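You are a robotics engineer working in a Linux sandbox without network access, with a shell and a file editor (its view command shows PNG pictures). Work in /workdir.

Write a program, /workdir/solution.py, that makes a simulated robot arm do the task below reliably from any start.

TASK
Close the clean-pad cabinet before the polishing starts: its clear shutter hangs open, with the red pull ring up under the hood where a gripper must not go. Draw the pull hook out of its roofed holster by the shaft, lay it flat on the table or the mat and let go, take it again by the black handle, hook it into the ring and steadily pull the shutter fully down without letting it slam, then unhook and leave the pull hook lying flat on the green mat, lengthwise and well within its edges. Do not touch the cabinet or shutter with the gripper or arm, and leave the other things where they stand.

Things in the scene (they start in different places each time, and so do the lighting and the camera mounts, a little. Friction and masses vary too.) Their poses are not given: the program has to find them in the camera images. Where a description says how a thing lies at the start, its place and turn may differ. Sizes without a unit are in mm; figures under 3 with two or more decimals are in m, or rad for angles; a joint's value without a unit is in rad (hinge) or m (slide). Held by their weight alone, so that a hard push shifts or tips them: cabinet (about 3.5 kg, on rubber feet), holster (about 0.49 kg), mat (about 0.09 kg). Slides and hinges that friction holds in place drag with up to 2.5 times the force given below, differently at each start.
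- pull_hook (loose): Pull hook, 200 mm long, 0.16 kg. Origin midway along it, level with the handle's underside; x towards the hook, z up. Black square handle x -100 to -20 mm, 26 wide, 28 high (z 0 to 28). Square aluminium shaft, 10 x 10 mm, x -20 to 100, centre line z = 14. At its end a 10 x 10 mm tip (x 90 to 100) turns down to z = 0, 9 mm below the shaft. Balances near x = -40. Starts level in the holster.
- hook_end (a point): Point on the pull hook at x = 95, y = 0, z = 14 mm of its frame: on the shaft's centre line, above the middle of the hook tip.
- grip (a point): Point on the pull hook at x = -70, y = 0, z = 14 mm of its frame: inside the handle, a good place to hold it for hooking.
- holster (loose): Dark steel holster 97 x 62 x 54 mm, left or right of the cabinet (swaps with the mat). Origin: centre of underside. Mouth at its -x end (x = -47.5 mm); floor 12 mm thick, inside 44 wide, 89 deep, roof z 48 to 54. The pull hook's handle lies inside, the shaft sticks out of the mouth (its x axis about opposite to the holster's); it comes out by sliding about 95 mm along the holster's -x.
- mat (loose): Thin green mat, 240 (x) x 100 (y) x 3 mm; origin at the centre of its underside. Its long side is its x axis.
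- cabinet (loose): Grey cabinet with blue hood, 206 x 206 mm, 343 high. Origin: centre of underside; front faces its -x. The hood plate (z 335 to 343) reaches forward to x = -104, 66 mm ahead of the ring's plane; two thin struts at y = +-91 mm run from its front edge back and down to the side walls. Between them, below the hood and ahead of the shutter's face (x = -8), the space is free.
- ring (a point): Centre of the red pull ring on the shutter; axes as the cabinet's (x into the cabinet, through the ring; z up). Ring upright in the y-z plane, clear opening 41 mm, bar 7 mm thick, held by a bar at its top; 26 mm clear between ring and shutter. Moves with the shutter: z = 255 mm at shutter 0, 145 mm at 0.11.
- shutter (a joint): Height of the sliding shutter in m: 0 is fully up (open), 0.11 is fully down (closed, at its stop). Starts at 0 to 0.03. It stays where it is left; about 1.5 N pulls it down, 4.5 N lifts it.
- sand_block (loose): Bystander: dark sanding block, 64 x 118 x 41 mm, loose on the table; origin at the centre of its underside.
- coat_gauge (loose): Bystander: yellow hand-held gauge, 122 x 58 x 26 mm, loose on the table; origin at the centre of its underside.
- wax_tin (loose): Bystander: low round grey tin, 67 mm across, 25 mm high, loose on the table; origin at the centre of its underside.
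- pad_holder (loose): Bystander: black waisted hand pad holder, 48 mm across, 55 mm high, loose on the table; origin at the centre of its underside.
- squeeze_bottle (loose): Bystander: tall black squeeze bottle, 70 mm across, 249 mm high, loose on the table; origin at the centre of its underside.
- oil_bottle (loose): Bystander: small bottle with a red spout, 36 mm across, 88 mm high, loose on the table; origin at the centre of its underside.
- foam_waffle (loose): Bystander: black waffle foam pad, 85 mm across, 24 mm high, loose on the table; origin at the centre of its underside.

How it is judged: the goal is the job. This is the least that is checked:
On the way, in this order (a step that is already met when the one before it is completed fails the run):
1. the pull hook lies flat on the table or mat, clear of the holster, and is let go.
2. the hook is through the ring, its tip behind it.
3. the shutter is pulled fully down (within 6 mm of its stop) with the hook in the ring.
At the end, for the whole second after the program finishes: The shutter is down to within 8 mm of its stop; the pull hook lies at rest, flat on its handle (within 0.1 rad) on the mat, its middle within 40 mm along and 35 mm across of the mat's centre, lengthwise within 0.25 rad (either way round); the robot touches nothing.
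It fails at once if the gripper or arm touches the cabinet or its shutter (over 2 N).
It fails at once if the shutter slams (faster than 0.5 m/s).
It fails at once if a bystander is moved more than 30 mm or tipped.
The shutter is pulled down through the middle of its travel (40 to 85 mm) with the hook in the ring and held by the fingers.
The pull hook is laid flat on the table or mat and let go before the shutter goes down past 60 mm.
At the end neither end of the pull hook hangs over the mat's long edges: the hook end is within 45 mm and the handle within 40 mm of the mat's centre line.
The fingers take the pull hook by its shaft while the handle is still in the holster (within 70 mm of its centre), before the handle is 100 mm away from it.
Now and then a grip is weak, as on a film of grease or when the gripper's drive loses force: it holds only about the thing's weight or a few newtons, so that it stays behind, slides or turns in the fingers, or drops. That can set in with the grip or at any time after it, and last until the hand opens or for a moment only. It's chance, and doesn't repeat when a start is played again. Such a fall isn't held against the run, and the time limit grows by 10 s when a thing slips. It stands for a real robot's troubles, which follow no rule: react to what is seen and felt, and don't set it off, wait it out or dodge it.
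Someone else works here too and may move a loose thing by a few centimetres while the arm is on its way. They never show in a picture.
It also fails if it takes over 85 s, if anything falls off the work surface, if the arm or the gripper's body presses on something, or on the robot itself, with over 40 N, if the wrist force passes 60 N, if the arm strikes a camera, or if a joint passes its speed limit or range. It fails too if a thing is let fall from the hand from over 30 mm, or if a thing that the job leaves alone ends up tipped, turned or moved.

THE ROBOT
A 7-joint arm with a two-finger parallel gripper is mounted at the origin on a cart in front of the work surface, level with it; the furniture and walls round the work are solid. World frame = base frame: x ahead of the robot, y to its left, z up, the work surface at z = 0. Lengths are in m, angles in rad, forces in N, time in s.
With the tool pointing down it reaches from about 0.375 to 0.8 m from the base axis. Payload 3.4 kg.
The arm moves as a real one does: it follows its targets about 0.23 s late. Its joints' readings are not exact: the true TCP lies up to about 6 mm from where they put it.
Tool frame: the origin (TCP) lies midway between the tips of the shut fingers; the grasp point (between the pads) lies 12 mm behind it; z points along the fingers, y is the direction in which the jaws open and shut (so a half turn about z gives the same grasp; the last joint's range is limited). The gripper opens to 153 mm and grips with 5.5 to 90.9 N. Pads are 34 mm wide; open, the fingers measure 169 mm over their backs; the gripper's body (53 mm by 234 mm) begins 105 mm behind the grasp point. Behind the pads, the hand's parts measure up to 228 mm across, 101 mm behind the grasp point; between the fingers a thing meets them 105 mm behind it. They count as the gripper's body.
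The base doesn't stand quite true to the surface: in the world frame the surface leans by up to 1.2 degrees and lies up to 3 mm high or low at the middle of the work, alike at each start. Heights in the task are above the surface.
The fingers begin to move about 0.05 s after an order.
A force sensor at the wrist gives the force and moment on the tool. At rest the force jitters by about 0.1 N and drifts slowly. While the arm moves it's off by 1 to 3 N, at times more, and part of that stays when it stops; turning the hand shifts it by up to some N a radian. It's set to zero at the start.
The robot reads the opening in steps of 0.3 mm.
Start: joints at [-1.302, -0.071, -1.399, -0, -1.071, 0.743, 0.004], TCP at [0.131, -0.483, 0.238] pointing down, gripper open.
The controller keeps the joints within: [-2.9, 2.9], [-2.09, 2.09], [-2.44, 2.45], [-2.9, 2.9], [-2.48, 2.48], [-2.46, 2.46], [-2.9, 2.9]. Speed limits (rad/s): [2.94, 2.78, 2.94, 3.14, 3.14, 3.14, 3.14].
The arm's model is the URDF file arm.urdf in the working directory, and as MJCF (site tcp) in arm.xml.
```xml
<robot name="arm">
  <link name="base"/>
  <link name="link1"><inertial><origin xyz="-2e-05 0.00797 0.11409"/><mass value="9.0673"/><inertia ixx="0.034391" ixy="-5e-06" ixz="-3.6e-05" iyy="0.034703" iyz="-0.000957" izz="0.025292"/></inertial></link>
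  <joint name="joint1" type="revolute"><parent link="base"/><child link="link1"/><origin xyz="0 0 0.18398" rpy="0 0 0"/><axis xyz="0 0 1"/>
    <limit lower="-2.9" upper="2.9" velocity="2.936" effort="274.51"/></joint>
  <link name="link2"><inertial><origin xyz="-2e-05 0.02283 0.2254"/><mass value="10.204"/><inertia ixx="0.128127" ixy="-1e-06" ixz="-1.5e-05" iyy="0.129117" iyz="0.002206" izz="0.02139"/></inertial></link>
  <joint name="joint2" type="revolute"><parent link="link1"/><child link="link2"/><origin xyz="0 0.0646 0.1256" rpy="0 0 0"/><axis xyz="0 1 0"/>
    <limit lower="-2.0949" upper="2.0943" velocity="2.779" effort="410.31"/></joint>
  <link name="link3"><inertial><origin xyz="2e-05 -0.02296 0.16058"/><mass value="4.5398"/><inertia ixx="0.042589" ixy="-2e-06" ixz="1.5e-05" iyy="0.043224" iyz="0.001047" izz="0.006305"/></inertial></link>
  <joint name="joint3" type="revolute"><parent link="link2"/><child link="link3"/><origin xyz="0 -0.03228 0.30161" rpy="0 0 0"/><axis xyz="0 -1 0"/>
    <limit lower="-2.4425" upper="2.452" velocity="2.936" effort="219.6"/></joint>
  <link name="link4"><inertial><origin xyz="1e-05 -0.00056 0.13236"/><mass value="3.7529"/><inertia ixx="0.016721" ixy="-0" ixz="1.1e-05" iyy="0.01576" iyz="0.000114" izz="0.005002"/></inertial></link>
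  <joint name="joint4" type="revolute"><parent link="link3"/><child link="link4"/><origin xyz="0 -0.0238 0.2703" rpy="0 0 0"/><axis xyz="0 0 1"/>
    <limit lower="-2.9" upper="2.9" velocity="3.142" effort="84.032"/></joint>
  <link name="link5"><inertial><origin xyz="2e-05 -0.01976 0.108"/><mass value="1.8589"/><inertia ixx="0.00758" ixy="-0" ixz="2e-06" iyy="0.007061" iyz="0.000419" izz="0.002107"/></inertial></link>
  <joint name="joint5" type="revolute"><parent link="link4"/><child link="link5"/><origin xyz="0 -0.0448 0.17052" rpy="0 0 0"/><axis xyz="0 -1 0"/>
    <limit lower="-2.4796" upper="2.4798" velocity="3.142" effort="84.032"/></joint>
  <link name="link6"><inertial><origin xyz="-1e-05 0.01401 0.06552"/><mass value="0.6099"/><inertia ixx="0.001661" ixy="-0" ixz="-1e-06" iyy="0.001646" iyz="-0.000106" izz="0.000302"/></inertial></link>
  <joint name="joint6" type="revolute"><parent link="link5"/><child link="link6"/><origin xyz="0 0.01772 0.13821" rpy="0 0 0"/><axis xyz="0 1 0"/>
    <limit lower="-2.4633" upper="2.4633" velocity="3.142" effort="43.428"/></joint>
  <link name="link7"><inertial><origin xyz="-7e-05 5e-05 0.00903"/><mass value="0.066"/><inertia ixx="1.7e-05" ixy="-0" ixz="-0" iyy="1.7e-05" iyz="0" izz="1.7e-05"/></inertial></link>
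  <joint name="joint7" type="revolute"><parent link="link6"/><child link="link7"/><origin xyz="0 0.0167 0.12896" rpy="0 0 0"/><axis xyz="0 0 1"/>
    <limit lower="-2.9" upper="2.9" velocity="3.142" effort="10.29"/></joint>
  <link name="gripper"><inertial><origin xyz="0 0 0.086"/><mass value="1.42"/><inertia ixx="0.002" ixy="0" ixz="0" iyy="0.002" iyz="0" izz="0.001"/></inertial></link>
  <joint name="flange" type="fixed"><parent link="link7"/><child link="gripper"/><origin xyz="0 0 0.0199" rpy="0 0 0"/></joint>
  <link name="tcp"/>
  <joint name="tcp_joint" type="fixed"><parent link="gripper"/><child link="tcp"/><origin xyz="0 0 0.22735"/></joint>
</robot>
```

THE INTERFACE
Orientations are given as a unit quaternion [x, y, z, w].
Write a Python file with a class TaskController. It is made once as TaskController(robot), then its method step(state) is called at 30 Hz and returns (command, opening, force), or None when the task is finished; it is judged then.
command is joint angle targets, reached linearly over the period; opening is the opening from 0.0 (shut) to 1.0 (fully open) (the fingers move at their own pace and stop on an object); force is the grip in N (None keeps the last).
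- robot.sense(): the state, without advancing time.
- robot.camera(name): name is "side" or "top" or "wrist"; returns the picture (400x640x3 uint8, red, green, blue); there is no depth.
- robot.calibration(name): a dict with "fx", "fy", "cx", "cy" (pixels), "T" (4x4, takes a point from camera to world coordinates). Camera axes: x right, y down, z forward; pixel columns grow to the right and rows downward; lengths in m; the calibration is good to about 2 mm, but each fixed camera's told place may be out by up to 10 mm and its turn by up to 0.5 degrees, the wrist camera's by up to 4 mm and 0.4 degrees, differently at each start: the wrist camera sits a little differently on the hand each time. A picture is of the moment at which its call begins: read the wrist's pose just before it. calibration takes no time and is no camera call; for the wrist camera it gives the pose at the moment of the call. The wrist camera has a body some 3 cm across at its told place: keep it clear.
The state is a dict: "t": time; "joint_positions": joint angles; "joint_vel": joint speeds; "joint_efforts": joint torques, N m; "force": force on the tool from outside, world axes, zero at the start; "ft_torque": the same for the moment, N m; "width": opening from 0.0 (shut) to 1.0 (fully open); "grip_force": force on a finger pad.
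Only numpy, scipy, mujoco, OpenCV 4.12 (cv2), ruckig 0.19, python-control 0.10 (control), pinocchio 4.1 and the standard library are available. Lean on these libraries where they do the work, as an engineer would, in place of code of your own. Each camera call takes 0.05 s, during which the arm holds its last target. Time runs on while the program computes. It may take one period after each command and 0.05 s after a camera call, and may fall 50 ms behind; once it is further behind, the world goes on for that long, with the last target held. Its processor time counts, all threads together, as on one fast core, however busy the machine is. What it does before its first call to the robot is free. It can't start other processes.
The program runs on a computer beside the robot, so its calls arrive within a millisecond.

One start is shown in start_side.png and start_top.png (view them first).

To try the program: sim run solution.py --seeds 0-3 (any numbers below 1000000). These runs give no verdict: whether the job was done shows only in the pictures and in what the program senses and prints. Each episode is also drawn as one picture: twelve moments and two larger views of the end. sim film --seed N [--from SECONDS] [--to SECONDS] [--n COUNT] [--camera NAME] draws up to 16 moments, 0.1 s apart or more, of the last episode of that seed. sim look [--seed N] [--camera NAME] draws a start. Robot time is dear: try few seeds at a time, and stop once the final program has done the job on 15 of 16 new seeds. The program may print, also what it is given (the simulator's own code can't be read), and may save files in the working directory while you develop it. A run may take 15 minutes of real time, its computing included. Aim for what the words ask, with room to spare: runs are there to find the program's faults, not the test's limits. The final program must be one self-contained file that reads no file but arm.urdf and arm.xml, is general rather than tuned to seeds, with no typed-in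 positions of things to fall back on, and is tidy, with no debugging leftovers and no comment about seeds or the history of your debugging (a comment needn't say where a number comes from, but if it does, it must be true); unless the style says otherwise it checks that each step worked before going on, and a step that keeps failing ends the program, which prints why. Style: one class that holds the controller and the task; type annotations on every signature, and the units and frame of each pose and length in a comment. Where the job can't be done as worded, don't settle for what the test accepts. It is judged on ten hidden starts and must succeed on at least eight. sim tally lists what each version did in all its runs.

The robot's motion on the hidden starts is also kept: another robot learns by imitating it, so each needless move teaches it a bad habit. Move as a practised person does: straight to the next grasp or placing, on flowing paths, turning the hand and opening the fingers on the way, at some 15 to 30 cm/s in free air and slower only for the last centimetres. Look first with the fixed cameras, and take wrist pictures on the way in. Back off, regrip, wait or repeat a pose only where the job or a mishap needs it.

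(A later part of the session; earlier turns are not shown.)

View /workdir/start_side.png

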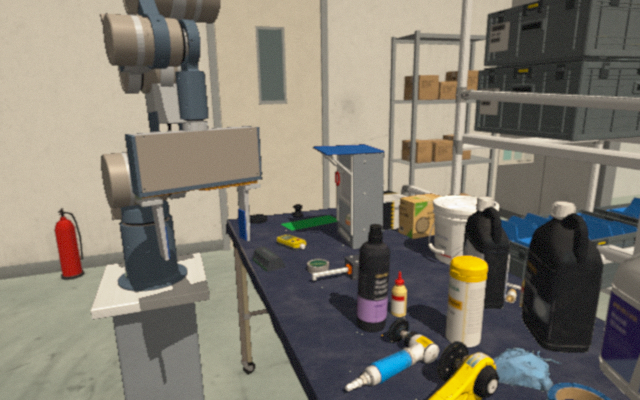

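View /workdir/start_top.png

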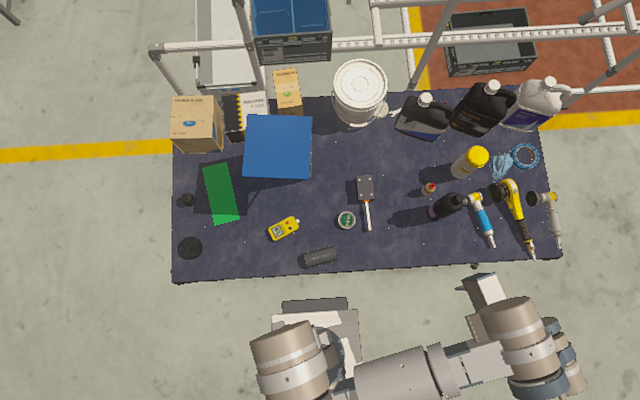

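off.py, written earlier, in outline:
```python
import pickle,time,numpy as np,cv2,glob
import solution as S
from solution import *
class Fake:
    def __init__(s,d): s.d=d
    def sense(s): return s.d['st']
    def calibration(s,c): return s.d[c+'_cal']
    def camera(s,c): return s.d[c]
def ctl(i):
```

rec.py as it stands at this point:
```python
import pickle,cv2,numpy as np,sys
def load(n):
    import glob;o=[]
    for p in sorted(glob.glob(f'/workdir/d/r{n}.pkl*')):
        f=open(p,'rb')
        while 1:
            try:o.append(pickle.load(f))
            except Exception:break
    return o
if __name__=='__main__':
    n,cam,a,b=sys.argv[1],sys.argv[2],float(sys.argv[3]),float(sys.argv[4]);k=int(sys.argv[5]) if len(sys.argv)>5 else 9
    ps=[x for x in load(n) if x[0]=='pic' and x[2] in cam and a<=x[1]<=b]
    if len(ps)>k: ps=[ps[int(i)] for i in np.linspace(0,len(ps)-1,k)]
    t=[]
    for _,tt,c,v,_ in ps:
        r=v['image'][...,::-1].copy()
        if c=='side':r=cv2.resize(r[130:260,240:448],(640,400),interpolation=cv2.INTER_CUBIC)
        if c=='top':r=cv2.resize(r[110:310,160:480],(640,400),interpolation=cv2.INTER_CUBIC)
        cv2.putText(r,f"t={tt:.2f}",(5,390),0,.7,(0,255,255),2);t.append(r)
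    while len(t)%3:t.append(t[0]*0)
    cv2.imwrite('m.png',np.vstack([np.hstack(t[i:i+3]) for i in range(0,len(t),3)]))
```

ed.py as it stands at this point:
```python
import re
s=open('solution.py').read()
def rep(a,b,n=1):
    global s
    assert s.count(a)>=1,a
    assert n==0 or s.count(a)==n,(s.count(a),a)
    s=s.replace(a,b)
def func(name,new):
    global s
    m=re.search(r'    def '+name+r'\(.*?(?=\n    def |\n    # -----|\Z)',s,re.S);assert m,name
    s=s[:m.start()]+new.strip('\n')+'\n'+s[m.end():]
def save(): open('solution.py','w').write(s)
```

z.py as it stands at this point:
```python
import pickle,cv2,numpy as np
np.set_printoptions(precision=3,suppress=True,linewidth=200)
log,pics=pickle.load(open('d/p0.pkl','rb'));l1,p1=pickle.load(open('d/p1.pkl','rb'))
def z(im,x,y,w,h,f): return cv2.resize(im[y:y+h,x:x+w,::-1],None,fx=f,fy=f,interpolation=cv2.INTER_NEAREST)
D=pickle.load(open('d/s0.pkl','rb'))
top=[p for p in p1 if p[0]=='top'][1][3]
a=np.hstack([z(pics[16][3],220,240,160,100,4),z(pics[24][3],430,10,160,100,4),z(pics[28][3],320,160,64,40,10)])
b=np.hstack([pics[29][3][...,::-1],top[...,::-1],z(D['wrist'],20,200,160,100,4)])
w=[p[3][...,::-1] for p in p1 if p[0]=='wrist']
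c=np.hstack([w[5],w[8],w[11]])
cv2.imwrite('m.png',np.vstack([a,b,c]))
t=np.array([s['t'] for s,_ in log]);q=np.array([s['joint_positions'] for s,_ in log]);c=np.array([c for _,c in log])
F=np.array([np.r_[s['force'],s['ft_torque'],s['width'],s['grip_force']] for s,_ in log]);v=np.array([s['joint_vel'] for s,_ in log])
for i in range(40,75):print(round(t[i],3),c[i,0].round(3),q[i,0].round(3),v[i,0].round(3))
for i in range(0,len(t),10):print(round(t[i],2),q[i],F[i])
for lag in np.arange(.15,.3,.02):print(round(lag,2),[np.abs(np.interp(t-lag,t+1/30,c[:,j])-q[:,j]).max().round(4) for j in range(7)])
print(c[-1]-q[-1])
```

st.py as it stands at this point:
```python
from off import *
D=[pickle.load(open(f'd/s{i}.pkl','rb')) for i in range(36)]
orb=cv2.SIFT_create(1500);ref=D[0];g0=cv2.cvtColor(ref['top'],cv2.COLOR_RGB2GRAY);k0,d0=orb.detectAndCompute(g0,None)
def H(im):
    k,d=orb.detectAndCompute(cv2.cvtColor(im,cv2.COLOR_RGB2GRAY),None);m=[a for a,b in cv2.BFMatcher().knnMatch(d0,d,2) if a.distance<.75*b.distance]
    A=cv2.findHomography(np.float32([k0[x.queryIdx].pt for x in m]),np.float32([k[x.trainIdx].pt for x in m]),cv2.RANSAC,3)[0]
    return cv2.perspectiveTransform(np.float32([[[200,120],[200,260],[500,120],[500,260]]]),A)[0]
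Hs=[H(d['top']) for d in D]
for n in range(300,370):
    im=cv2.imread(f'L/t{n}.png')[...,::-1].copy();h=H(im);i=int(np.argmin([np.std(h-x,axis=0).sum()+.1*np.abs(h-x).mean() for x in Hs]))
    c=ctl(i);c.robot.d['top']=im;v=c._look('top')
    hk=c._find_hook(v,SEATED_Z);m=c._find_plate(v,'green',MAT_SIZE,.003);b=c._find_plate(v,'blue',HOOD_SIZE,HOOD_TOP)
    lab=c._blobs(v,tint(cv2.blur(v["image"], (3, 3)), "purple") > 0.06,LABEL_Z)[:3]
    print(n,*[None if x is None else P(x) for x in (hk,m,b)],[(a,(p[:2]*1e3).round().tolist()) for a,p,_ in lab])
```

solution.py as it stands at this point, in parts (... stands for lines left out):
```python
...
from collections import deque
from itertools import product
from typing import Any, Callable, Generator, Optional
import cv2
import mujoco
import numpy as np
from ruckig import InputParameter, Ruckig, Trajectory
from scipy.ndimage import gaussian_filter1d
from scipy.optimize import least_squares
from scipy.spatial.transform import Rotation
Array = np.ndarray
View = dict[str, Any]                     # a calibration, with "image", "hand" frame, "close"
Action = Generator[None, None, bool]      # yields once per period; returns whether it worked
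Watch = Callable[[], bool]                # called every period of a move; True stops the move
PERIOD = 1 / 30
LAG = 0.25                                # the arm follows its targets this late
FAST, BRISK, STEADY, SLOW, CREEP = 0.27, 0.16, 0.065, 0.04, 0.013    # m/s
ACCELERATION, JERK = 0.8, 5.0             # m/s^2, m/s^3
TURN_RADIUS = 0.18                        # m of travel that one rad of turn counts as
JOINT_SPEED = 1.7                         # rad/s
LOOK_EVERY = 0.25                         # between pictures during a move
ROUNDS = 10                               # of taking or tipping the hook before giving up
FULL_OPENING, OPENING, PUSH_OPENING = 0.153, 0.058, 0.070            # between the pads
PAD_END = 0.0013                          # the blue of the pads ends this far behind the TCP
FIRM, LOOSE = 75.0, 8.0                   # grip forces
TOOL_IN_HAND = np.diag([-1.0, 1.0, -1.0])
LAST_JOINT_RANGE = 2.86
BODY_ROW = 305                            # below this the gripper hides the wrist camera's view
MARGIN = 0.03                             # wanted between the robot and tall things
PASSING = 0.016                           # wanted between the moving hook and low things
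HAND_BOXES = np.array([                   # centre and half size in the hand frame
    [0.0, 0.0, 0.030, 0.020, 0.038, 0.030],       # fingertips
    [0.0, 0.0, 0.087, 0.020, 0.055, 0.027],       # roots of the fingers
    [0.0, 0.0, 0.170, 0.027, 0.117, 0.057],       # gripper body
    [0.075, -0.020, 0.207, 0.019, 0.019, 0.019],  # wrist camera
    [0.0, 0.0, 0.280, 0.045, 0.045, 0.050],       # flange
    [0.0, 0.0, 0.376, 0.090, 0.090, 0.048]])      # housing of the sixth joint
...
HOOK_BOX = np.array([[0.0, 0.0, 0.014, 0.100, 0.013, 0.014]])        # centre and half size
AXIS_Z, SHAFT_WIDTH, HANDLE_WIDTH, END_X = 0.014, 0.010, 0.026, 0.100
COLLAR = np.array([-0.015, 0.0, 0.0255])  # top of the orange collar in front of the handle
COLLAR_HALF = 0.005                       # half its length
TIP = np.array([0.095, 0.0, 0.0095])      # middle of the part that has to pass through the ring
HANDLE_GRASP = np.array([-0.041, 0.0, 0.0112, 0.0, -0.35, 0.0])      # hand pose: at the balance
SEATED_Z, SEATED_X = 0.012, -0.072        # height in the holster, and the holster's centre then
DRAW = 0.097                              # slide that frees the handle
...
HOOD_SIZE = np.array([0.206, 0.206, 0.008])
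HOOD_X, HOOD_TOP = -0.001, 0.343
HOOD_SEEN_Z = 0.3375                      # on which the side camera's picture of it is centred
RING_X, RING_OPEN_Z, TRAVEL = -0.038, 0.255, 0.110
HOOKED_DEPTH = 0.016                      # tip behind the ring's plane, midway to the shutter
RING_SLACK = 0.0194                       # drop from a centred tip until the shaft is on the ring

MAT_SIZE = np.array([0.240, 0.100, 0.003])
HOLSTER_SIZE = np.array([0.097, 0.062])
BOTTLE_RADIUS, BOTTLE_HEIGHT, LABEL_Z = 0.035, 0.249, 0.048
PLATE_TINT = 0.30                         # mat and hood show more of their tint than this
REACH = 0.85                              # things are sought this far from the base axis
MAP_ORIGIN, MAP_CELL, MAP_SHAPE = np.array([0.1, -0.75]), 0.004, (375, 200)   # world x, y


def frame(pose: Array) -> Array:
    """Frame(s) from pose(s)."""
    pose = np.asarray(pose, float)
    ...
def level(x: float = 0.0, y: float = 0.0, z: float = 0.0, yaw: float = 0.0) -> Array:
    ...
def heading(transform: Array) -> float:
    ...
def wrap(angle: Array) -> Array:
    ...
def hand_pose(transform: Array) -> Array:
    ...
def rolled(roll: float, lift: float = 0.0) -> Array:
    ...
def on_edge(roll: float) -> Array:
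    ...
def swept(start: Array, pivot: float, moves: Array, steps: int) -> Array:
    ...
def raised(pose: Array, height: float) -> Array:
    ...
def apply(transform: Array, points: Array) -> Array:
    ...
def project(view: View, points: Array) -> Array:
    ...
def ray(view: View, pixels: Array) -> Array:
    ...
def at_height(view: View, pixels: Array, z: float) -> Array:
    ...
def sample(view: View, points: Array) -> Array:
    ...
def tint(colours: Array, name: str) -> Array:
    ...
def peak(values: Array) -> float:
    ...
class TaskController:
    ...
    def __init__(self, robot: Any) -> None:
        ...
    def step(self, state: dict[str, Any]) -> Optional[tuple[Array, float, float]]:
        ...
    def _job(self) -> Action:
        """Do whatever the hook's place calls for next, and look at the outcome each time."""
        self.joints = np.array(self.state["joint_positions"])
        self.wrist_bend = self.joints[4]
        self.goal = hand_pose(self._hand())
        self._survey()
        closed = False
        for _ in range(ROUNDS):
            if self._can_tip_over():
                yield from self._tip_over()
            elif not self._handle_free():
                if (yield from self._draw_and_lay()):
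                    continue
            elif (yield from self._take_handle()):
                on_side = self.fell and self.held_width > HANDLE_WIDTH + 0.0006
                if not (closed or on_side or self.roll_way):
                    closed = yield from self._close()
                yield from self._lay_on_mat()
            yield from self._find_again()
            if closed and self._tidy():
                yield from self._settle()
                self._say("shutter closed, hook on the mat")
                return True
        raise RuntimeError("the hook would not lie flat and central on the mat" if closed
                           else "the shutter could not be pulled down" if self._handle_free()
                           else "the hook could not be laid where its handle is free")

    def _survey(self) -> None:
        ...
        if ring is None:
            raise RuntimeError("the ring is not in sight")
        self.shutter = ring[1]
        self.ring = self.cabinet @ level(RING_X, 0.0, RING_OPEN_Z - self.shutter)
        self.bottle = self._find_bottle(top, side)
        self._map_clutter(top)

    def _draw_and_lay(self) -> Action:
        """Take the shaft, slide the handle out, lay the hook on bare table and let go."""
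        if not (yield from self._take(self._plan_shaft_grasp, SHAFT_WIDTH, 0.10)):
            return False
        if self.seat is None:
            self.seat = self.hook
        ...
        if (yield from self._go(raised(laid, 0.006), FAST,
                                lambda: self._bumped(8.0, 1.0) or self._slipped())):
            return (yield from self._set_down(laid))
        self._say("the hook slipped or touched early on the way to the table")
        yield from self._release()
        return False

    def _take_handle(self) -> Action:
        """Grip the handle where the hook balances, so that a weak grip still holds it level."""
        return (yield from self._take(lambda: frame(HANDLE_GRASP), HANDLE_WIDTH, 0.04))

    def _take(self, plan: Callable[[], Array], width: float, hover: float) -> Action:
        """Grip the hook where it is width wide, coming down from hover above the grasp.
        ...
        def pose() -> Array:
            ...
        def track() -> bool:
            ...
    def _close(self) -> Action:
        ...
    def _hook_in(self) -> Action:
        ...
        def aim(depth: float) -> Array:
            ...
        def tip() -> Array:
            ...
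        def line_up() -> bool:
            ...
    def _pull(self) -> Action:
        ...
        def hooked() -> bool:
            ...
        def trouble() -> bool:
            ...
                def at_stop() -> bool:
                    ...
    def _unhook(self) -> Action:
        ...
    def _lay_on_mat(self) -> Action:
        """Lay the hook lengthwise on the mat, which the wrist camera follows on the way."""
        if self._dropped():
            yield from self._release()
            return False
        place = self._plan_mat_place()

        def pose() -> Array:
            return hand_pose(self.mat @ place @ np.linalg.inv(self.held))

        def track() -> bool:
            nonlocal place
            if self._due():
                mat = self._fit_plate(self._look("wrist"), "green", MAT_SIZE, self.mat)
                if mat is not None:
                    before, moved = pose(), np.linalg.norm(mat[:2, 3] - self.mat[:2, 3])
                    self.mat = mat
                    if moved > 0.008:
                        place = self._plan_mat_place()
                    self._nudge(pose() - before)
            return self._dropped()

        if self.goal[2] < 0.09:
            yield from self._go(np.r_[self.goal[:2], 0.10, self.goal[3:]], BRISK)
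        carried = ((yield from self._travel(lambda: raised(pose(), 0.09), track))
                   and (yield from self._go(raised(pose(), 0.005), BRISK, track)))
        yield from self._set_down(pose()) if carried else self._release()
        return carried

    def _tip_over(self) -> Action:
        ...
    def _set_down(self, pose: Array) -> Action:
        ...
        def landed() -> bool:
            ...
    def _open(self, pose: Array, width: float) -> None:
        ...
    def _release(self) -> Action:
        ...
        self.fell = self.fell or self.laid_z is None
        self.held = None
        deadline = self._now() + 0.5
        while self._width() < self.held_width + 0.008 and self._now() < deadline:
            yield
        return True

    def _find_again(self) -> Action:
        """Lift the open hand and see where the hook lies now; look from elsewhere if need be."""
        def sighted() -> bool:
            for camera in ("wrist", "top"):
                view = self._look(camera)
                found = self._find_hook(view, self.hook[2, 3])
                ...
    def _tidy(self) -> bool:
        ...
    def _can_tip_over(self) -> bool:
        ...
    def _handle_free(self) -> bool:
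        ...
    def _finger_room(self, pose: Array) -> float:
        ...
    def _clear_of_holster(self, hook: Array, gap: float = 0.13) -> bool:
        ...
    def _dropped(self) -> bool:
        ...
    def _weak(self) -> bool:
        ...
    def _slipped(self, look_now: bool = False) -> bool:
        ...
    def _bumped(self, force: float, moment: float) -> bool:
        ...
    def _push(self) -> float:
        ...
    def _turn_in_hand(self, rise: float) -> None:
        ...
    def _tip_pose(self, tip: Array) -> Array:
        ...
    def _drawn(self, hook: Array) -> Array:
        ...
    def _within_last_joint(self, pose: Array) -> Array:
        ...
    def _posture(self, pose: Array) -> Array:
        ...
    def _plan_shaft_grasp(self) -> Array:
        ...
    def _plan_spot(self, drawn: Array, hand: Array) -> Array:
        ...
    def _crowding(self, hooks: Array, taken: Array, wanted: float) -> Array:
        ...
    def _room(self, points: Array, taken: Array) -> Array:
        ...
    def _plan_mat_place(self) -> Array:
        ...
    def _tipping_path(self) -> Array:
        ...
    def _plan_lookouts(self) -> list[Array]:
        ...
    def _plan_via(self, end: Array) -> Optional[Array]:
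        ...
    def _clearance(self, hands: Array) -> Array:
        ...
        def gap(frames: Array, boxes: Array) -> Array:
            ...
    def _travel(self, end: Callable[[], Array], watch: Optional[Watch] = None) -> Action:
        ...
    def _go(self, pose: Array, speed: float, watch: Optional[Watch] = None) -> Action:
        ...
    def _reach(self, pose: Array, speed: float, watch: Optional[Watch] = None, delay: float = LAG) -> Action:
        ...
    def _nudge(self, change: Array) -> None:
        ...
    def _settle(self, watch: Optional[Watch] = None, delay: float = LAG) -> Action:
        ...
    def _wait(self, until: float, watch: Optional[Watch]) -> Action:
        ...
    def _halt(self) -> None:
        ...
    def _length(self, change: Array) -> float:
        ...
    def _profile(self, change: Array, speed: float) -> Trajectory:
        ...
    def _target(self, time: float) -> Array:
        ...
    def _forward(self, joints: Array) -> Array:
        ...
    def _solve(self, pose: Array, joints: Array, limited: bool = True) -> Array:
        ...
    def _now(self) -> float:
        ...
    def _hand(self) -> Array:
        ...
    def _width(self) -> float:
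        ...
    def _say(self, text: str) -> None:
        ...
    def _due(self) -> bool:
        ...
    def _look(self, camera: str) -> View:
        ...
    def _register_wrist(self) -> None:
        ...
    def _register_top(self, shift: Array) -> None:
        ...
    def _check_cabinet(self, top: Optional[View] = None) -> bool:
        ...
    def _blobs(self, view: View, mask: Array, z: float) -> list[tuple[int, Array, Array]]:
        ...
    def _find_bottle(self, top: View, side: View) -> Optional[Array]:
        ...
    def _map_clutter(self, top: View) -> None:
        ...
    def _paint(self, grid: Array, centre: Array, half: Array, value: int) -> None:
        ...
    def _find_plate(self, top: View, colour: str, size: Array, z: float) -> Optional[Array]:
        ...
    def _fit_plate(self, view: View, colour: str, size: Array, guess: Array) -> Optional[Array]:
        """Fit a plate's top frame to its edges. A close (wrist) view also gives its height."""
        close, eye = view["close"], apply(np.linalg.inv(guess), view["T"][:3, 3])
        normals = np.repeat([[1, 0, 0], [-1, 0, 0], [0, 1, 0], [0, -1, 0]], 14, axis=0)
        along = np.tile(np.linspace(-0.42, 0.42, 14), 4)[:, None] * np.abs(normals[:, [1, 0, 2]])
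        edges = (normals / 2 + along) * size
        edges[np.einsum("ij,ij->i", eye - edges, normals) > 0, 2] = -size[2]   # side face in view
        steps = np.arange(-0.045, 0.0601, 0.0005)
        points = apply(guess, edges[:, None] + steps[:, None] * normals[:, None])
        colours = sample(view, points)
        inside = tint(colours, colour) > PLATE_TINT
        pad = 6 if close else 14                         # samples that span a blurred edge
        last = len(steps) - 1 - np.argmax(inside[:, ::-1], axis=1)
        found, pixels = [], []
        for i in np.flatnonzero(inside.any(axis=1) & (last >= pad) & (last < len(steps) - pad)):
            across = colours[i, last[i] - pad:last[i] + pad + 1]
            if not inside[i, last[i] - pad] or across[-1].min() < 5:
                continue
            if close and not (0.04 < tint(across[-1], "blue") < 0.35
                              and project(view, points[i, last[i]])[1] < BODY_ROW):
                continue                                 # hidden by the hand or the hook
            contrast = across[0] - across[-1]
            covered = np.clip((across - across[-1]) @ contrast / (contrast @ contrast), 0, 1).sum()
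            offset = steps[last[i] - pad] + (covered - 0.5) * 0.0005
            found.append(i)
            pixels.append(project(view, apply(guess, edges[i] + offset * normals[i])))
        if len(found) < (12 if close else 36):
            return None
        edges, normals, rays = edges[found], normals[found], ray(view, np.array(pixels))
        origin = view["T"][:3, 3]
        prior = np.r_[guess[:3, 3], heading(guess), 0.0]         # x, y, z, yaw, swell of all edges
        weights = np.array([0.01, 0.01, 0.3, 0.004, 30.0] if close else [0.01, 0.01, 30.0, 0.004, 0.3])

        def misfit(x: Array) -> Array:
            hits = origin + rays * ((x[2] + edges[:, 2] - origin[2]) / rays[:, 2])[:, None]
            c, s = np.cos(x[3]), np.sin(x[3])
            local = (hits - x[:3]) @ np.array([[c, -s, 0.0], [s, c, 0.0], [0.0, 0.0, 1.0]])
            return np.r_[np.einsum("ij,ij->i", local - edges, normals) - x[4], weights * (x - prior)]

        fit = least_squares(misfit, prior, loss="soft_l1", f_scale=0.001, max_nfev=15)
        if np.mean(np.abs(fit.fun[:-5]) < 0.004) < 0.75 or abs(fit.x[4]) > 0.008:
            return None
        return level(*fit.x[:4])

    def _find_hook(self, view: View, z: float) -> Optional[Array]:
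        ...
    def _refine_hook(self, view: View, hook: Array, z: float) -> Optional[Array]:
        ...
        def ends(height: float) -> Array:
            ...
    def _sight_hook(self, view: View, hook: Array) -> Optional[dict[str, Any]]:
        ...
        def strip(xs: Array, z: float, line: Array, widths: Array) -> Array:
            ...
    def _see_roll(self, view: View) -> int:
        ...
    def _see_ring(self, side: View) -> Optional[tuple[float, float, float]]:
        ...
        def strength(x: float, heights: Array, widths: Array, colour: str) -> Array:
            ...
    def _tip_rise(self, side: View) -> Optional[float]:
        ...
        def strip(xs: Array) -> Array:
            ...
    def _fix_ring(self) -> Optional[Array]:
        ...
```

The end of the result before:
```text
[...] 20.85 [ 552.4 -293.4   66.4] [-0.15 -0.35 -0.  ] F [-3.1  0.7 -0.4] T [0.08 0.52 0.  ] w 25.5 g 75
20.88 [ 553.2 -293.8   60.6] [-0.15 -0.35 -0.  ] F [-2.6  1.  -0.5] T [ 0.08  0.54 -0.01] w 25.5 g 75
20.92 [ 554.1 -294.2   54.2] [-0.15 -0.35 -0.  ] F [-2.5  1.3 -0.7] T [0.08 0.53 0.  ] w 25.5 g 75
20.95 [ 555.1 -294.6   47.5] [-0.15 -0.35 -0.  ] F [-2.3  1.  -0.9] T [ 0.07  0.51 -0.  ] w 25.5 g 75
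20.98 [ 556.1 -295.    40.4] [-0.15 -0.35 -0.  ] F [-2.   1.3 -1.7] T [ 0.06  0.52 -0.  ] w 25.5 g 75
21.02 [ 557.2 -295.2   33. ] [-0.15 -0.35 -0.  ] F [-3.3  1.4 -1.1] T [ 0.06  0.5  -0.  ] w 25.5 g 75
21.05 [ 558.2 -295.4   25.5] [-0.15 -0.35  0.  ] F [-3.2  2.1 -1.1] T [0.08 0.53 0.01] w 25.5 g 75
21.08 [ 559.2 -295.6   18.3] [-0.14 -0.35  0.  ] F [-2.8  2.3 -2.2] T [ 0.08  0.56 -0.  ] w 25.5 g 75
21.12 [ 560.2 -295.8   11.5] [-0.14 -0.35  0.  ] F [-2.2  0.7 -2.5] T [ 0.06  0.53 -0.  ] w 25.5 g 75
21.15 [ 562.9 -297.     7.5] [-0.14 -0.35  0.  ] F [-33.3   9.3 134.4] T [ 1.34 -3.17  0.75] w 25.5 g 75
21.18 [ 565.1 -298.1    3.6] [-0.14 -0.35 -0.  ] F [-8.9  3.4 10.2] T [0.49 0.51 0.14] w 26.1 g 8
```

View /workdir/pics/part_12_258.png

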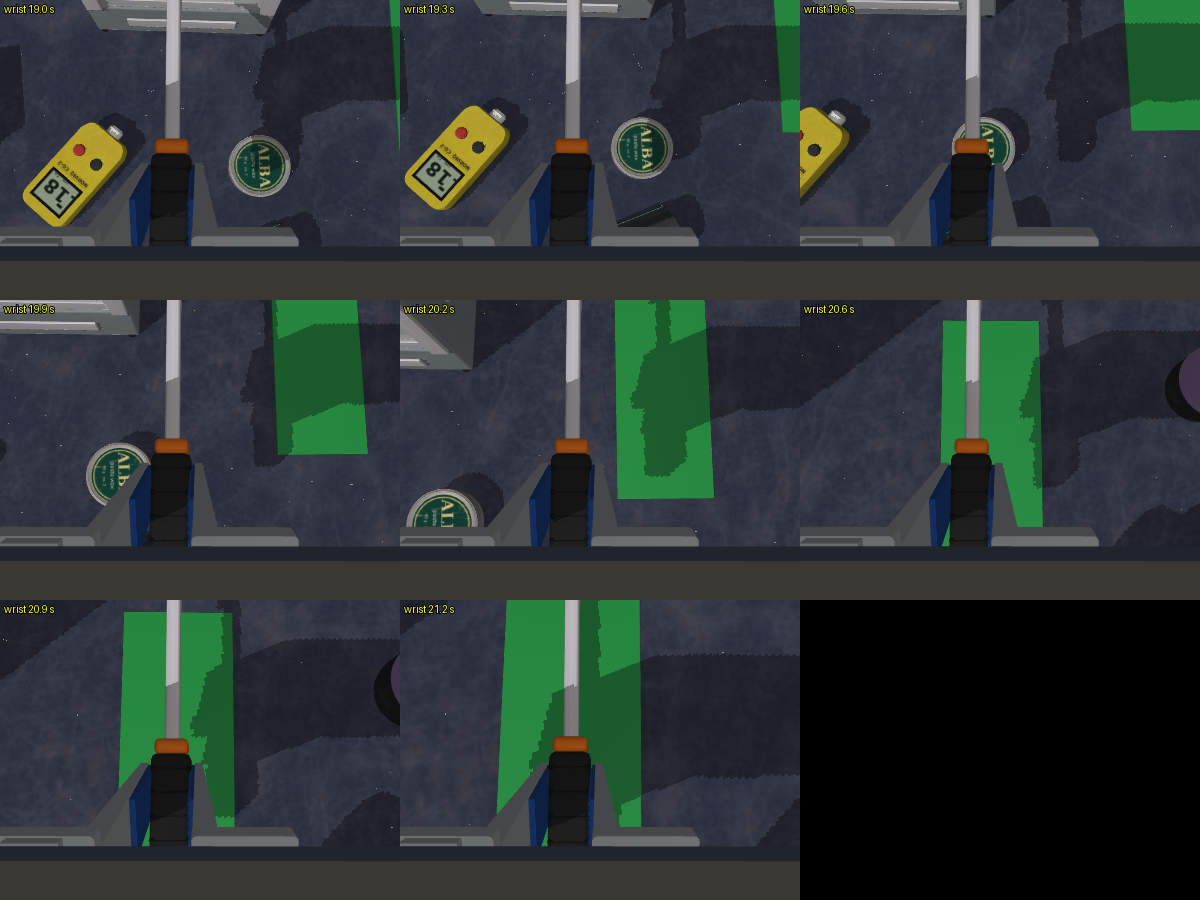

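```bash
cd /workdir && cat > mz.py <<'EOF'
from off import *
from rec import load
import re
np.set_printoptions(precision=1)
c=ctl(0)
o=S.least_squares;R=[]
def ls(*a,**k):
    r=o(*a,**k);R.append(r);return r
S.least_squares=ls
for f in sorted(glob.glob('d/r*.pkl')):
    n=re.findall(r'r(\d+)',f)[0];on=False;out=[];mat=None
    for x in load(n):
        if x[0]=='ev':
            on=x[2]=='_lay_on_mat'
            if on: mat=None
        if on and x[0]=='pic' and x[2]=='wrist':
            v=dict(x[3]);v['image']=v['image'].astype('f4');v['close']=True;R.clear()
            if mat is None: mat=x[4]['mat']
            m=c._fit_plate(v,'green',MAT_SIZE,mat)
            if m is not None: mat=m;out.append(f"{m[2,3]*1e3:.1f}({len(R[0].fun)-5},{np.percentile(abs(R[0].fun[:-5]),90)*1e3:.1f})")
            if n=='27462647' and m is not None: print(x[1],P(m),R[0].fun*1e3)
    print(n,*out)
EOF
python3 mz.py
```

```text
0 3.0(14,0.1) 3.4(27,0.1) 3.9(41,0.2) 4.0(28,0.3) 5.5(33,0.3)
20719492 3.0(18,0.1) 3.0(18,0.1) 3.0(22,0.1) -4.8(34,0.2) -4.4(37,0.1) -2.4(39,0.2) -2.5(34,0.1)
20719626 3.0(16,0.1) 1.9(32,0.1) 2.6(35,0.1) 3.7(25,0.2) 4.3(35,0.2)
20820509 -2.4(31,0.1) -7.7(42,0.1) -6.1(42,0.2) -6.1(27,0.2) -5.5(34,0.2)
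21029913 4.6(20,0.2) 4.6(18,0.2) 4.7(23,0.3) 2.7(41,0.3) 4.0(34,0.2) 7.3(35,0.3) 5.8(32,0.2)
21029915
21029920 3.2(19,0.2) -1.8(18,0.4) -1.8(20,0.1) -10.9(39,0.2) -10.0(42,0.1) -4.4(32,0.7) -5.4(31,0.2)
21108802 3.0(14,0.0) 4.2(29,0.1) 5.8(29,0.2) 7.1(30,0.8) 7.8(27,0.4) 6.9(34,0.2) 3.8(33,0.2)
21108932 -4.6(42,0.2) -5.1(40,0.1) -4.7(38,0.2) -3.9(35,0.3) -3.9(21,0.3) -2.5(34,0.2)
21113394 3.0(20,0.2) 2.8(41,0.2) 3.8(38,0.3) 5.6(32,0.3) 5.3(33,0.3)
21114250 3.0(13,0.2) 3.0(21,0.2) 3.4(38,0.2) 4.7(31,0.2) 5.6(33,0.3)
21331831 3.0(18,0.1) 2.7(41,0.2) 3.8(38,0.3) 5.6(32,0.3) 5.2(33,0.2)
21332266 3.0(18,0.1) 2.7(39,0.1) 5.3(30,0.4) 5.7(33,0.3)
21333264 3.0(26,0.2) 3.0(15,0.1) 3.0(17,0.1) 1.7(30,0.1) 2.0(41,0.2) 3.2(36,0.1) 3.7(23,0.6) 4.7(23,0.2) 4.7(18,0.1) 3.0(41,0.2) 3.9(38,0.3) 5.6(32,0.3) 5.3(33,0.3)
21334331 3.0(18,0.1) 2.6(39,0.1) 3.7(32,0.1) 5.4(33,0.2)
21525454 3.0(19,0.1) 2.8(41,0.1) 3.7(38,0.3) 5.5(32,0.3) 5.2(33,0.2)
21526299
21527530 3.0(19,0.1) 2.8(41,0.1) 3.7(38,0.3) 5.7(32,0.3) 5.4(33,0.2)
21528105 3.0(19,0.1) 2.7(41,0.1) 3.6(38,0.3) 5.6(32,0.2) 5.3(33,0.3)
21768207
21768949 3.0(19,0.1) 2.9(41,0.1) 3.2(12,0.2) 3.2(13,0.1) 3.2(28,0.2) 4.1(34,0.2) 5.7(24,0.2) 5.4(34,0.3) 4.9(20,0.2) 5.1(31,0.2) 5.1(32,0.2) 5.3(33,0.2)
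22031776 1.1(18,0.1) 2.4(41,0.2) 4.6(36,0.4) 5.7(32,0.3) 5.3(33,0.2)
22210467 3.0(14,0.1) 3.0(14,0.1) 3.0(18,0.1) -10.3(37,0.2) -9.5(41,0.1) -7.3(42,0.2) -5.7(32,0.2)
22316627 3.0(16,0.2) 3.0(16,0.2) 3.0(20,0.2) -9.1(37,0.2) -8.5(40,0.2) -6.3(40,0.2) -5.4(33,0.2)
22988726 3.0(20,0.1) 2.7(41,0.1) 3.8(38,0.3) 5.7(32,0.3) 5.3(33,0.2)
23290383 3.0(26,0.1) -2.5(38,0.1) -10.1(41,0.1) -9.2(42,0.1) -7.1(42,0.1) -7.1(27,0.2) -5.0(34,0.2)
23290421 3.0(14,0.0) 3.0(24,0.1) 3.6(42,0.1) 4.7(25,0.1) 5.3(32,0.2)
24101789 0.4(33,0.1) 0.4(20,0.1) -6.2(31,0.2) -6.1(42,0.2) -4.7(42,0.1) -4.6(28,0.5) -2.5(34,0.2)
24196260 0.4(33,0.1) 0.4(20,0.1) -6.2(31,0.2) -6.2(42,0.2) -4.7(42,0.2) -4.6(28,0.5) -2.4(34,0.2)
24689472 3.7(19,0.1) 3.1(43,0.3) 3.2(34,0.2) 4.3(29,0.2) 4.8(27,0.2) 4.5(13,0.0) 4.5(22,0.1) 1.6(36,0.1) 2.7(26,0.2) 4.3(32,0.2)
25111195 3.0(20,0.1) 3.0(28,0.2) 3.7(39,0.3) 3.7(25,0.3) 5.4(33,0.3)
25158684 3.0(22,0.1) 3.0(23,0.1) -13.3(38,0.2) -12.3(38,0.2) -9.9(41,0.2) -9.8(23,0.2) -5.2(33,0.3)
25307411 3.0(20,0.1) 2.8(38,0.1) 4.0(33,0.2) 4.8(33,0.3) 4.9(33,0.2)
25307506 3.0(18,0.1) 3.0(27,0.3) 3.6(39,0.2) 3.6(25,0.3) 5.4(33,0.2)
25997547 3.0(18,0.1) 2.0(39,0.2) 2.8(39,0.3) 3.8(33,0.3) 3.6(33,0.3)
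26733725 -6.5(37,1.0) -6.9(49,0.8) -10.4(40,0.2) -9.6(37,0.1) -7.9(29,0.1) -6.3(27,0.5)
18.8333 [ 592.4 -297.9    3.    -9. ] [-0.1 -0.   0.   0.   0.   0.1  0.1  0.2 -0.2 -0.1 -0.1 -0.1 -0.2 -0.1  0.1  0.2 -0.1  0.   0.  -0.1  0. ]
19.1167 [ 592.  -298.2    3.    -9. ] [ 0.1  0.1 -0.1 -0.  -0.  -0.2  0.1  0.2  0.  -0.2 -0.2 -0.1 -0.1 -0.1  0.2  0.2 -0.  -0.   0.  -0.  -0. ]
19.4 [ 592.  -298.8    3.    -9. ] [ 0.1  0.1  0.1  0.   0.   0.  -0.  -0.  -0.1 -0.1 -0.1  0.2 -0.1 -0.1 -0.1 -0.2 -0.1 -0.   0.3  0.1 -0.  -0.   0.   0.  -0. ]
19.6833 [ 593.4 -304.5  -10.4   -9. ] [ 0.1  0.   0.   0.1  0.2  0.2  0.   0.1 -0.  -0.  -0.1 -0.3 -0.1 -0.1 -0.1 -0.3 -0.2 -0.3 -0.2 -0.1 -0.1  0.1  0.  -0.1 -0.2 -0.1 -0.2 -0.1 -0.1 -0.1  0.  -0.3  0.  -0.1 -4.  -0.  -0.1]
19.9667 [ 593.1 -302.2   -9.2   -8.8] [ 0.2  0.1  0.1  0.1  0.  -0.  -0.  -0.  -0.1 -0.2  0.  -0.1 -0.1  0.   0.   0.  -0.  -0.1 -0.1 -0.   0.  -0.1  0.1  0.1  0.1  0.3  0.  -0.1 -0.1  0.1  0.1  0.  -0.   0.1  0.2  0.1 -0.  -0.   0.
  0.4  0.   0. ]
20.25 [ 593.2 -299.8   -6.2   -8.9] [-0.   0.1  0.1  0.  -0.   0.  -0.1 -0.1  0.  -0.  -0.1 -0.1  0.1  0.1 -0.3  0.1  0.2  0.1 -0.   0.   0.   0.2  0.1  0.   0.   0.   0.   0.1  0.   0.  -0.   0.  -0.1  0.2  0.   0.1  0.1  0.   0.1
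  0.2  0.  -0.   0.   0.   0.9 -0.   0. ]
20.5333 [ 608.7 -303.7  -30.8   -7.7] [-1.9 -1.6 -1.4 -1.2 -0.9 -0.7 -0.5 -0.3 -0.1  0.2  0.9 -1.7 -1.9 -2.1 -2.3 -2.4  7.3  6.8  6.4  6.3  5.9  5.5  5.1  4.9  4.5 -0.4  0.   0.5  0.9  1.1  1.5  1.7  2.1  2.5  2.8  3.2  3.1  3.6  0.2
 -0.  -7.4  0.1  0.3]
27462647 3.0(16,0.2) 3.0(16,0.2) 3.0(20,0.2) -10.4(32,0.3) -9.2(37,0.2) -6.2(42,0.2) -30.8(38,6.0)
```

```bash
cd /workdir && cat > e25.py <<'EOF'
from ed import *
rep('''        if np.mean(np.abs(fit.fun[:-5]) < 0.004) < 0.75 or abs(fit.x[4]) > 0.008:
''','''        tolerance = 0.001 if close else 0.004
        if np.mean(np.abs(fit.fun[:-5]) < tolerance) < 0.8 or abs(fit.x[4]) > 0.008:
''')
rep('''                if mat is not None:
                    before, moved''','''                if mat is not None and abs(mat[2, 3]) < TABLE_ERROR:
                    before, moved''')
rep("REACH = 0.85 ","TABLE_ERROR = 0.02                        # the table never seems further than this from z = 0\nREACH = 0.85 ")
rep("self._go(raised(pose(), 0.005), BRISK, track)","self._go(raised(pose(), 0.007), BRISK, track)")
save()
EOF
python3 e25.py; python3 mz.py | grep -E "^(27462647|26733725|21108802|21029920|21333264|24101789)"; python3 st.py | grep -c None; python3 off.py | grep -vc " cab "; cat > hz.py <<'EOF'
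from off import *
from rec import load
import re
c=ctl(0)
for f in sorted(glob.glob('d/r*.pkl')):
    n=re.findall(r'r(\d+)',f)[0];seg=[];cur=None
    for x in load(n):
        if x[0]=='ev' and x[2] in('_draw_and_lay','_take_handle'): cur=[x[2][1]];seg.append(cur)
        if x[0]=='ev' and x[2] in('_find_again',): cur=None
        if cur is not None and x[0]=='pic' and x[2]=='wrist' and x[4]['held'] is None:
            v=dict(x[3]);v['image']=v['image'].astype('f4');v['close']=True;h=c._find_hook(v,x[4]['hook'][2,3])
            if len(cur)==1 and cur[0]=='t':cur.append(f"[{x[4]['hook'][2,3]*1e3:.0f}]")
            if h is not None:cur.append(f'{h[2,3]*1e3:.0f}')
    print(n,' | '.join(' '.join(s) for s in seg))
EOF
python3 hz.py
```

```text
21029920 3.2(19,0.2) -1.8(18,0.4) -1.8(20,0.1) -10.9(39,0.2) -10.0(42,0.1) -4.4(32,0.7) -5.4(31,0.2)
21108802 3.0(14,0.0) 4.2(29,0.1) 5.8(29,0.2) 7.1(30,0.8) 7.8(27,0.4) 6.9(34,0.2) 3.8(33,0.2)
21333264 3.0(26,0.2) 3.0(15,0.1) 3.0(17,0.1) 1.7(30,0.1) 2.0(41,0.2) 3.2(36,0.1) 3.7(23,0.6) 4.7(23,0.2) 4.7(18,0.1) 3.0(41,0.2) 3.9(38,0.3) 5.6(32,0.3) 5.3(33,0.3)
24101789 0.4(33,0.1) 0.4(20,0.1) -6.2(31,0.2) -6.1(42,0.2) -4.7(42,0.1) -4.6(28,0.5) -2.5(34,0.2)
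26733725 -6.5(37,1.0) -6.9(49,0.8) -10.4(40,0.2) -9.6(37,0.1) -7.9(29,0.1) -6.3(27,0.5)
27462647 3.0(16,0.2) 3.0(16,0.2) 3.0(20,0.2) -10.4(32,0.3) -9.2(37,0.2) -6.2(42,0.2)
0
0
0 d 5 6 | t [-8] -7 -6
20719492 d 13 13 13 | t [2] 0 1 2
20719626 d 4 5 5 | t [-3] -6 -6 -7 -6 -6 -6
20820509 d 12 12 13 12 12 | t [1] 1 -0 1 2
21029913 d 1 2 2 3 3 | t [-10] -10 -9 -8 -6 -6
21029915 d
21029920 d 10 11 12 12 | t [-3] 0 1 1 1
21108802 d 5 4 4 4 | t [-7] -3 -7 -4 -5 -5 -5
21108932 d 14 14 13 | t [2] 2 3 4 4
21113394 d 3 5 5 5 | t [-1] -7 -7 -7 -5 -5
21114250 d 3 4 3 3 | t [-8] -8 -6 -5 -5
21331831 d 3 5 5 5 | t [-6] -7 -7 -7 -6
21332266 d 3 5 5 5 | d 1 1 -2 -0 -0 | t [-1] -7 -6 -5 -6 -6
21333264 d 3 5 5 5 | t [-7] -7 -7 -7 -5 | t [8] 7 7 7 7
21334331 d 3 5 5 5 | t [-7] -7 -7 -7 -5 | t [-4] -5 -5 -5
21525454 d 3 5 5 5 | t [-7] -7 -7 -7 -5 | t [9] 10 10 13 15 17
21526299 d 3 5 5 5 | t [-6] -7 -7 -6 -5
21527530 d 3 5 5 5 | t [-7] -7 -7 -7 -5 | t [-4] -5 -5 -5
21528105 d 3 5 5 5 | t [-7] -7 -7 -7 -5 | t [-3] -4 -4 -4 -4 -4
21768207 d 3 5 5 5 | t [-7] -7 -7 -7 -5 | t [-2] -3 -3 -3 -3 -3 -2 -2
21768949 d 3 5 5 5 | t [-7] -7 -7 -7 -5 | t [-7] 1 1 0 0 | t [7] 6 7 7
22031776 d 3 5 5 5 | t [-7] -7 -7 -7 -5 | t [-2] -3 -3 -3 -3 -3 -2 -2 -2 -2 -2 -2 -2
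22210467 d 11 12 12 13 | t [0] -1 -0 -0 -0
22316627 d 11 12 12 | t [1] -0 -0 0 0
22988726 d 3 5 5 5 | d 1 1 -2 -0 -1 | t [-1] -7 -6 -6 -6 -6
23290383 d 12 13 13 13 | t [3] 0 1 1 1
23290421 d 3 3 4 4 3 | t [-8] -7 -7 -7 -7
24101789 d 12 13 13 | d 13 13 | t [1] 1 2 3 2
24196260 d 12 13 13 | d 13 13 | t [1] 1 2 3 3
24689472 d 3 3 3 4 | t [-8] -8 -8 -7 -6 | t [6] 7 6 7
25111195 d 5 5 | t [-7] -7 -6 -6 -6
25158684 d 11 12 11 | t [0] 1 3 3 3
25307411 d 1 4 4 | t [-9] -9 -8 -7 -7 -7
25307506 d 5 5 | t [-7] -7 -6 -6 -6
25997547 d 4 4 | d 4 4 | t [-9] -9 -9 -9 -9
26733725 d 12 12 11 12 12 | t [2] 1 1 -0 0
27462647 d 10 11 12 12 | t [0] 0 1 2 1
```

```bash
cd /workdir && md5sum solution.py; for r in 258 263-266 267-270; do sim run solution.py --seeds $r | grep -v "drawn"; sim tally | tail -1; done
```

```text
199bb37262609ecd78d69504f65a8c26  solution.py
seed 258: ran (24.17 s)
  peaks (forces smoothed over 0.04 s; joint_speed as a share of its limit): {'wrist_N': 19.16, 'joint_speed': 0.55}
  printed:
    22.9 s: shutter closed, hook on the mat
1 run
version 25, solution.py as it stands: 1 runs, on seeds 258; peak wrist force 19 N, highest fall 0 mm, largest shift of a thing to be left alone 2 mm
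seed 263: ran (23.62 s)
  peaks (forces smoothed over 0.04 s; joint_speed as a share of its limit): {'wrist_N': 18.83, 'joint_speed': 0.43}
  printed:
    22.3 s: shutter closed, hook on the mat
seed 264: ran (24.6 s)
  peaks (forces smoothed over 0.04 s; joint_speed as a share of its limit): {'wrist_N': 19.01, 'joint_speed': 0.55}
  printed:
    23.3 s: shutter closed, hook on the mat
seed 265: ran (23.55 s)
  peaks (forces smoothed over 0.04 s; joint_speed as a share of its limit): {'wrist_N': 13.49, 'joint_speed': 0.55}
  printed:
    22.2 s: shutter closed, hook on the mat
seed 266: ran (23.35 s)
  peaks (forces smoothed over 0.04 s; joint_speed as a share of its limit): {'wrist_N': 19.55, 'joint_speed': 0.49}
  printed:
    22.1 s: shutter closed, hook on the mat
4 run
version 25, solution.py as it stands: 5 runs, on seeds 258,263-266; peak wrist force 20 N, highest fall 0 mm, largest shift of a thing to be left alone 2 mm
seed 267: ran (24.57 s)
  peaks (forces smoothed over 0.04 s; joint_speed as a share of its limit): {'wrist_N': 22.56, 'joint_speed': 0.55}
  printed:
    23.3 s: shutter closed, hook on the mat
seed 268: ran (23.92 s)
  peaks (forces smoothed over 0.04 s; joint_speed as a share of its limit): {'wrist_N': 19.57, 'joint_speed': 0.49}
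  printed:
    22.6 s: shutter closed, hook on the mat
seed 269: ran (23.9 s)
  peaks (forces smoothed over 0.04 s; joint_speed as a share of its limit): {'wrist_N': 13.39, 'joint_speed': 0.55}
  printed:
    22.6 s: shutter closed, hook on the mat
seed 270: ran (24.12 s)
  peaks (forces smoothed over 0.04 s; joint_speed as a share of its limit): {'wrist_N': 20.41, 'joint_speed': 0.54}
  printed:
    22.8 s: shutter closed, hook on the mat
4 run
version 25, solution.py as it stands: 9 runs, on seeds 258,263-270; peak wrist force 23 N, highest fall 0 mm, largest shift of a thing to be left alone 2 mm
```

```bash
cd /workdir && for r in 271-274 275-278; do sim run solution.py --seeds $r | grep -v "drawn"; sim tally | tail -1; done; cat > ends.py <<'EOF'
import glob,cv2,numpy as np,os
T=[]
for n in range(263,279):
    f=max(glob.glob(f'pics/film_*_{n}.png'),key=os.path.getmtime);im=cv2.imread(f)
    w=cv2.resize(im[675:1075,120:420],(195,260));s=cv2.resize(im[510:614,1020:1116],(240,260),interpolation=cv2.INTER_CUBIC)
    t=np.hstack([w,s]);cv2.putText(t,str(n),(3,20),0,.7,(0,255,255),2);T.append(t)
cv2.imwrite('m.png',np.vstack([np.hstack(T[i:i+4]) for i in range(0,16,4)]))
EOF
python3 ends.py
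```

View /workdir/m.png

```text
seed 271: ran (24.3 s)
  peaks (forces smoothed over 0.04 s; joint_speed as a share of its limit): {'wrist_N': 19.88, 'joint_speed': 0.54}
  printed:
    23.0 s: shutter closed, hook on the mat
seed 272: ran (28.05 s)
  peaks (forces smoothed over 0.04 s; joint_speed as a share of its limit): {'wrist_N': 19.28, 'joint_speed': 0.49}; upsets: ['cabinet was moved 31 mm at 16.1 s']
  printed:
    16.5 s: the cabinet was moved
    16.5 s: the pull ended with the shutter at 19 mm
    26.8 s: shutter closed, hook on the mat
seed 273: ran (30.77 s)
  peaks (forces smoothed over 0.04 s; joint_speed as a share of its limit): {'wrist_N': 23.36, 'joint_speed': 0.47}; upsets: ['cabinet was moved 33 mm at 17.2 s']
  printed:
    17.4 s: the cabinet was moved
    17.4 s: the pull ended with the shutter at 67 mm
    29.5 s: shutter closed, hook on the mat
seed 274: ran (27.73 s)
  peaks (forces smoothed over 0.04 s; joint_speed as a share of its limit): {'wrist_N': 13.67, 'joint_speed': 0.55}; upsets: ['cabinet was moved 27 mm at 15.6 s']
  printed:
    16.0 s: the cabinet was moved
    16.0 s: the pull ended with the shutter at 43 mm
    26.4 s: shutter closed, hook on the mat
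4 run
version 25, solution.py as it stands: 13 runs, on seeds 258,263-274; peak wrist force 23 N, highest fall 0 mm, largest shift of a thing to be left alone 2 mm
seed 275: ran (25.5 s)
  peaks (forces smoothed over 0.04 s; joint_speed as a share of its limit): {'wrist_N': 21.62, 'joint_speed': 0.5}; upsets: ['cabinet was moved 21 mm at 13.8 s']
  printed:
    14.5 s: the tip met the ring
    24.2 s: shutter closed, hook on the mat
seed 276: ran (25.48 s)
  peaks (forces smoothed over 0.04 s; joint_speed as a share of its limit): {'wrist_N': 12.93, 'joint_speed': 0.56}; upsets: ['cabinet was moved 28 mm at 14.1 s']
  printed:
    14.2 s: the tip met the ring
    24.2 s: shutter closed, hook on the mat
seed 277: ran (27.4 s)
  peaks (forces smoothed over 0.04 s; joint_speed as a share of its limit): {'wrist_N': 13.17, 'joint_speed': 0.54}
  printed:
    4.9 s: the hook has slid in the fingers
    26.1 s: shutter closed, hook on the mat
seed 278: ran (26.62 s)
  peaks (forces smoothed over 0.04 s; joint_speed as a share of its limit): {'wrist_N': 13.82, 'joint_speed': 0.55}; upsets: ['cabinet was moved 17 mm at 14.0 s']
  printed:
    14.4 s: the cabinet was moved
    14.4 s: the pull ended with the shutter at 39 mm
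    25.3 s: shutter closed, hook on the mat
4 run
version 25, solution.py as it stands: 17 runs, on seeds 258,263-278; peak wrist force 23 N, highest fall 0 mm, largest shift of a thing to be left alone 2 mm
```

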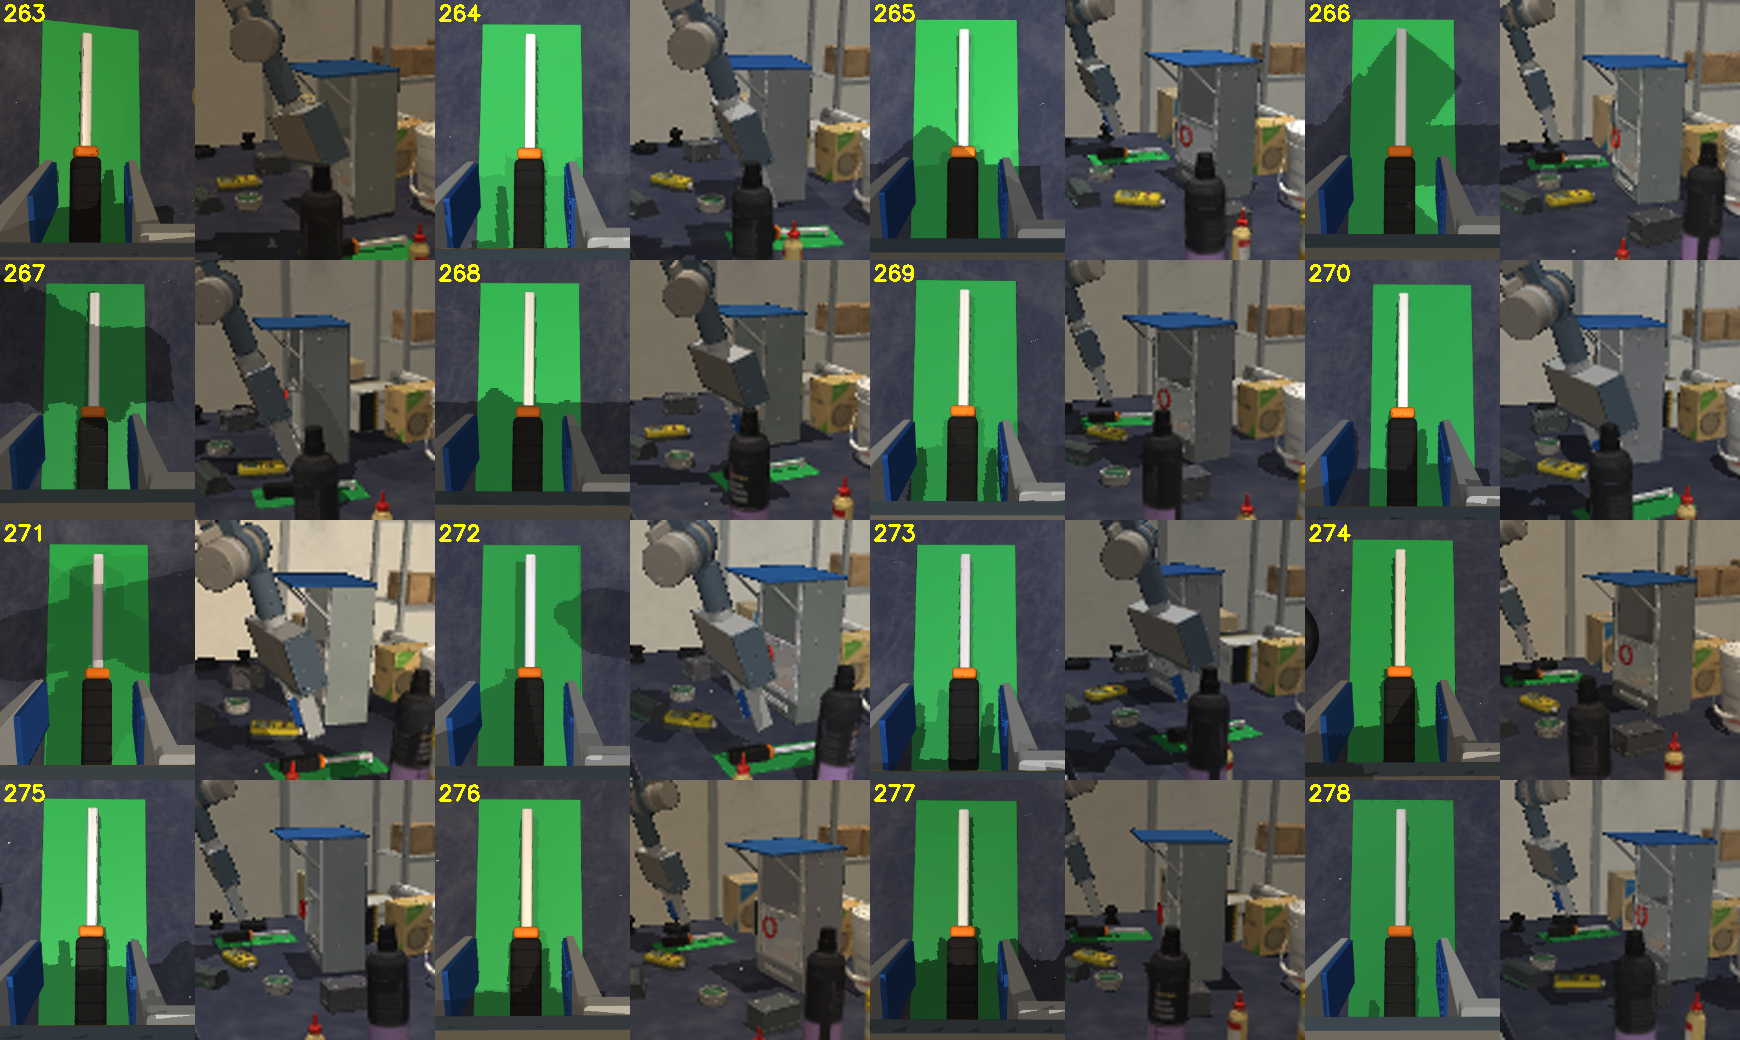

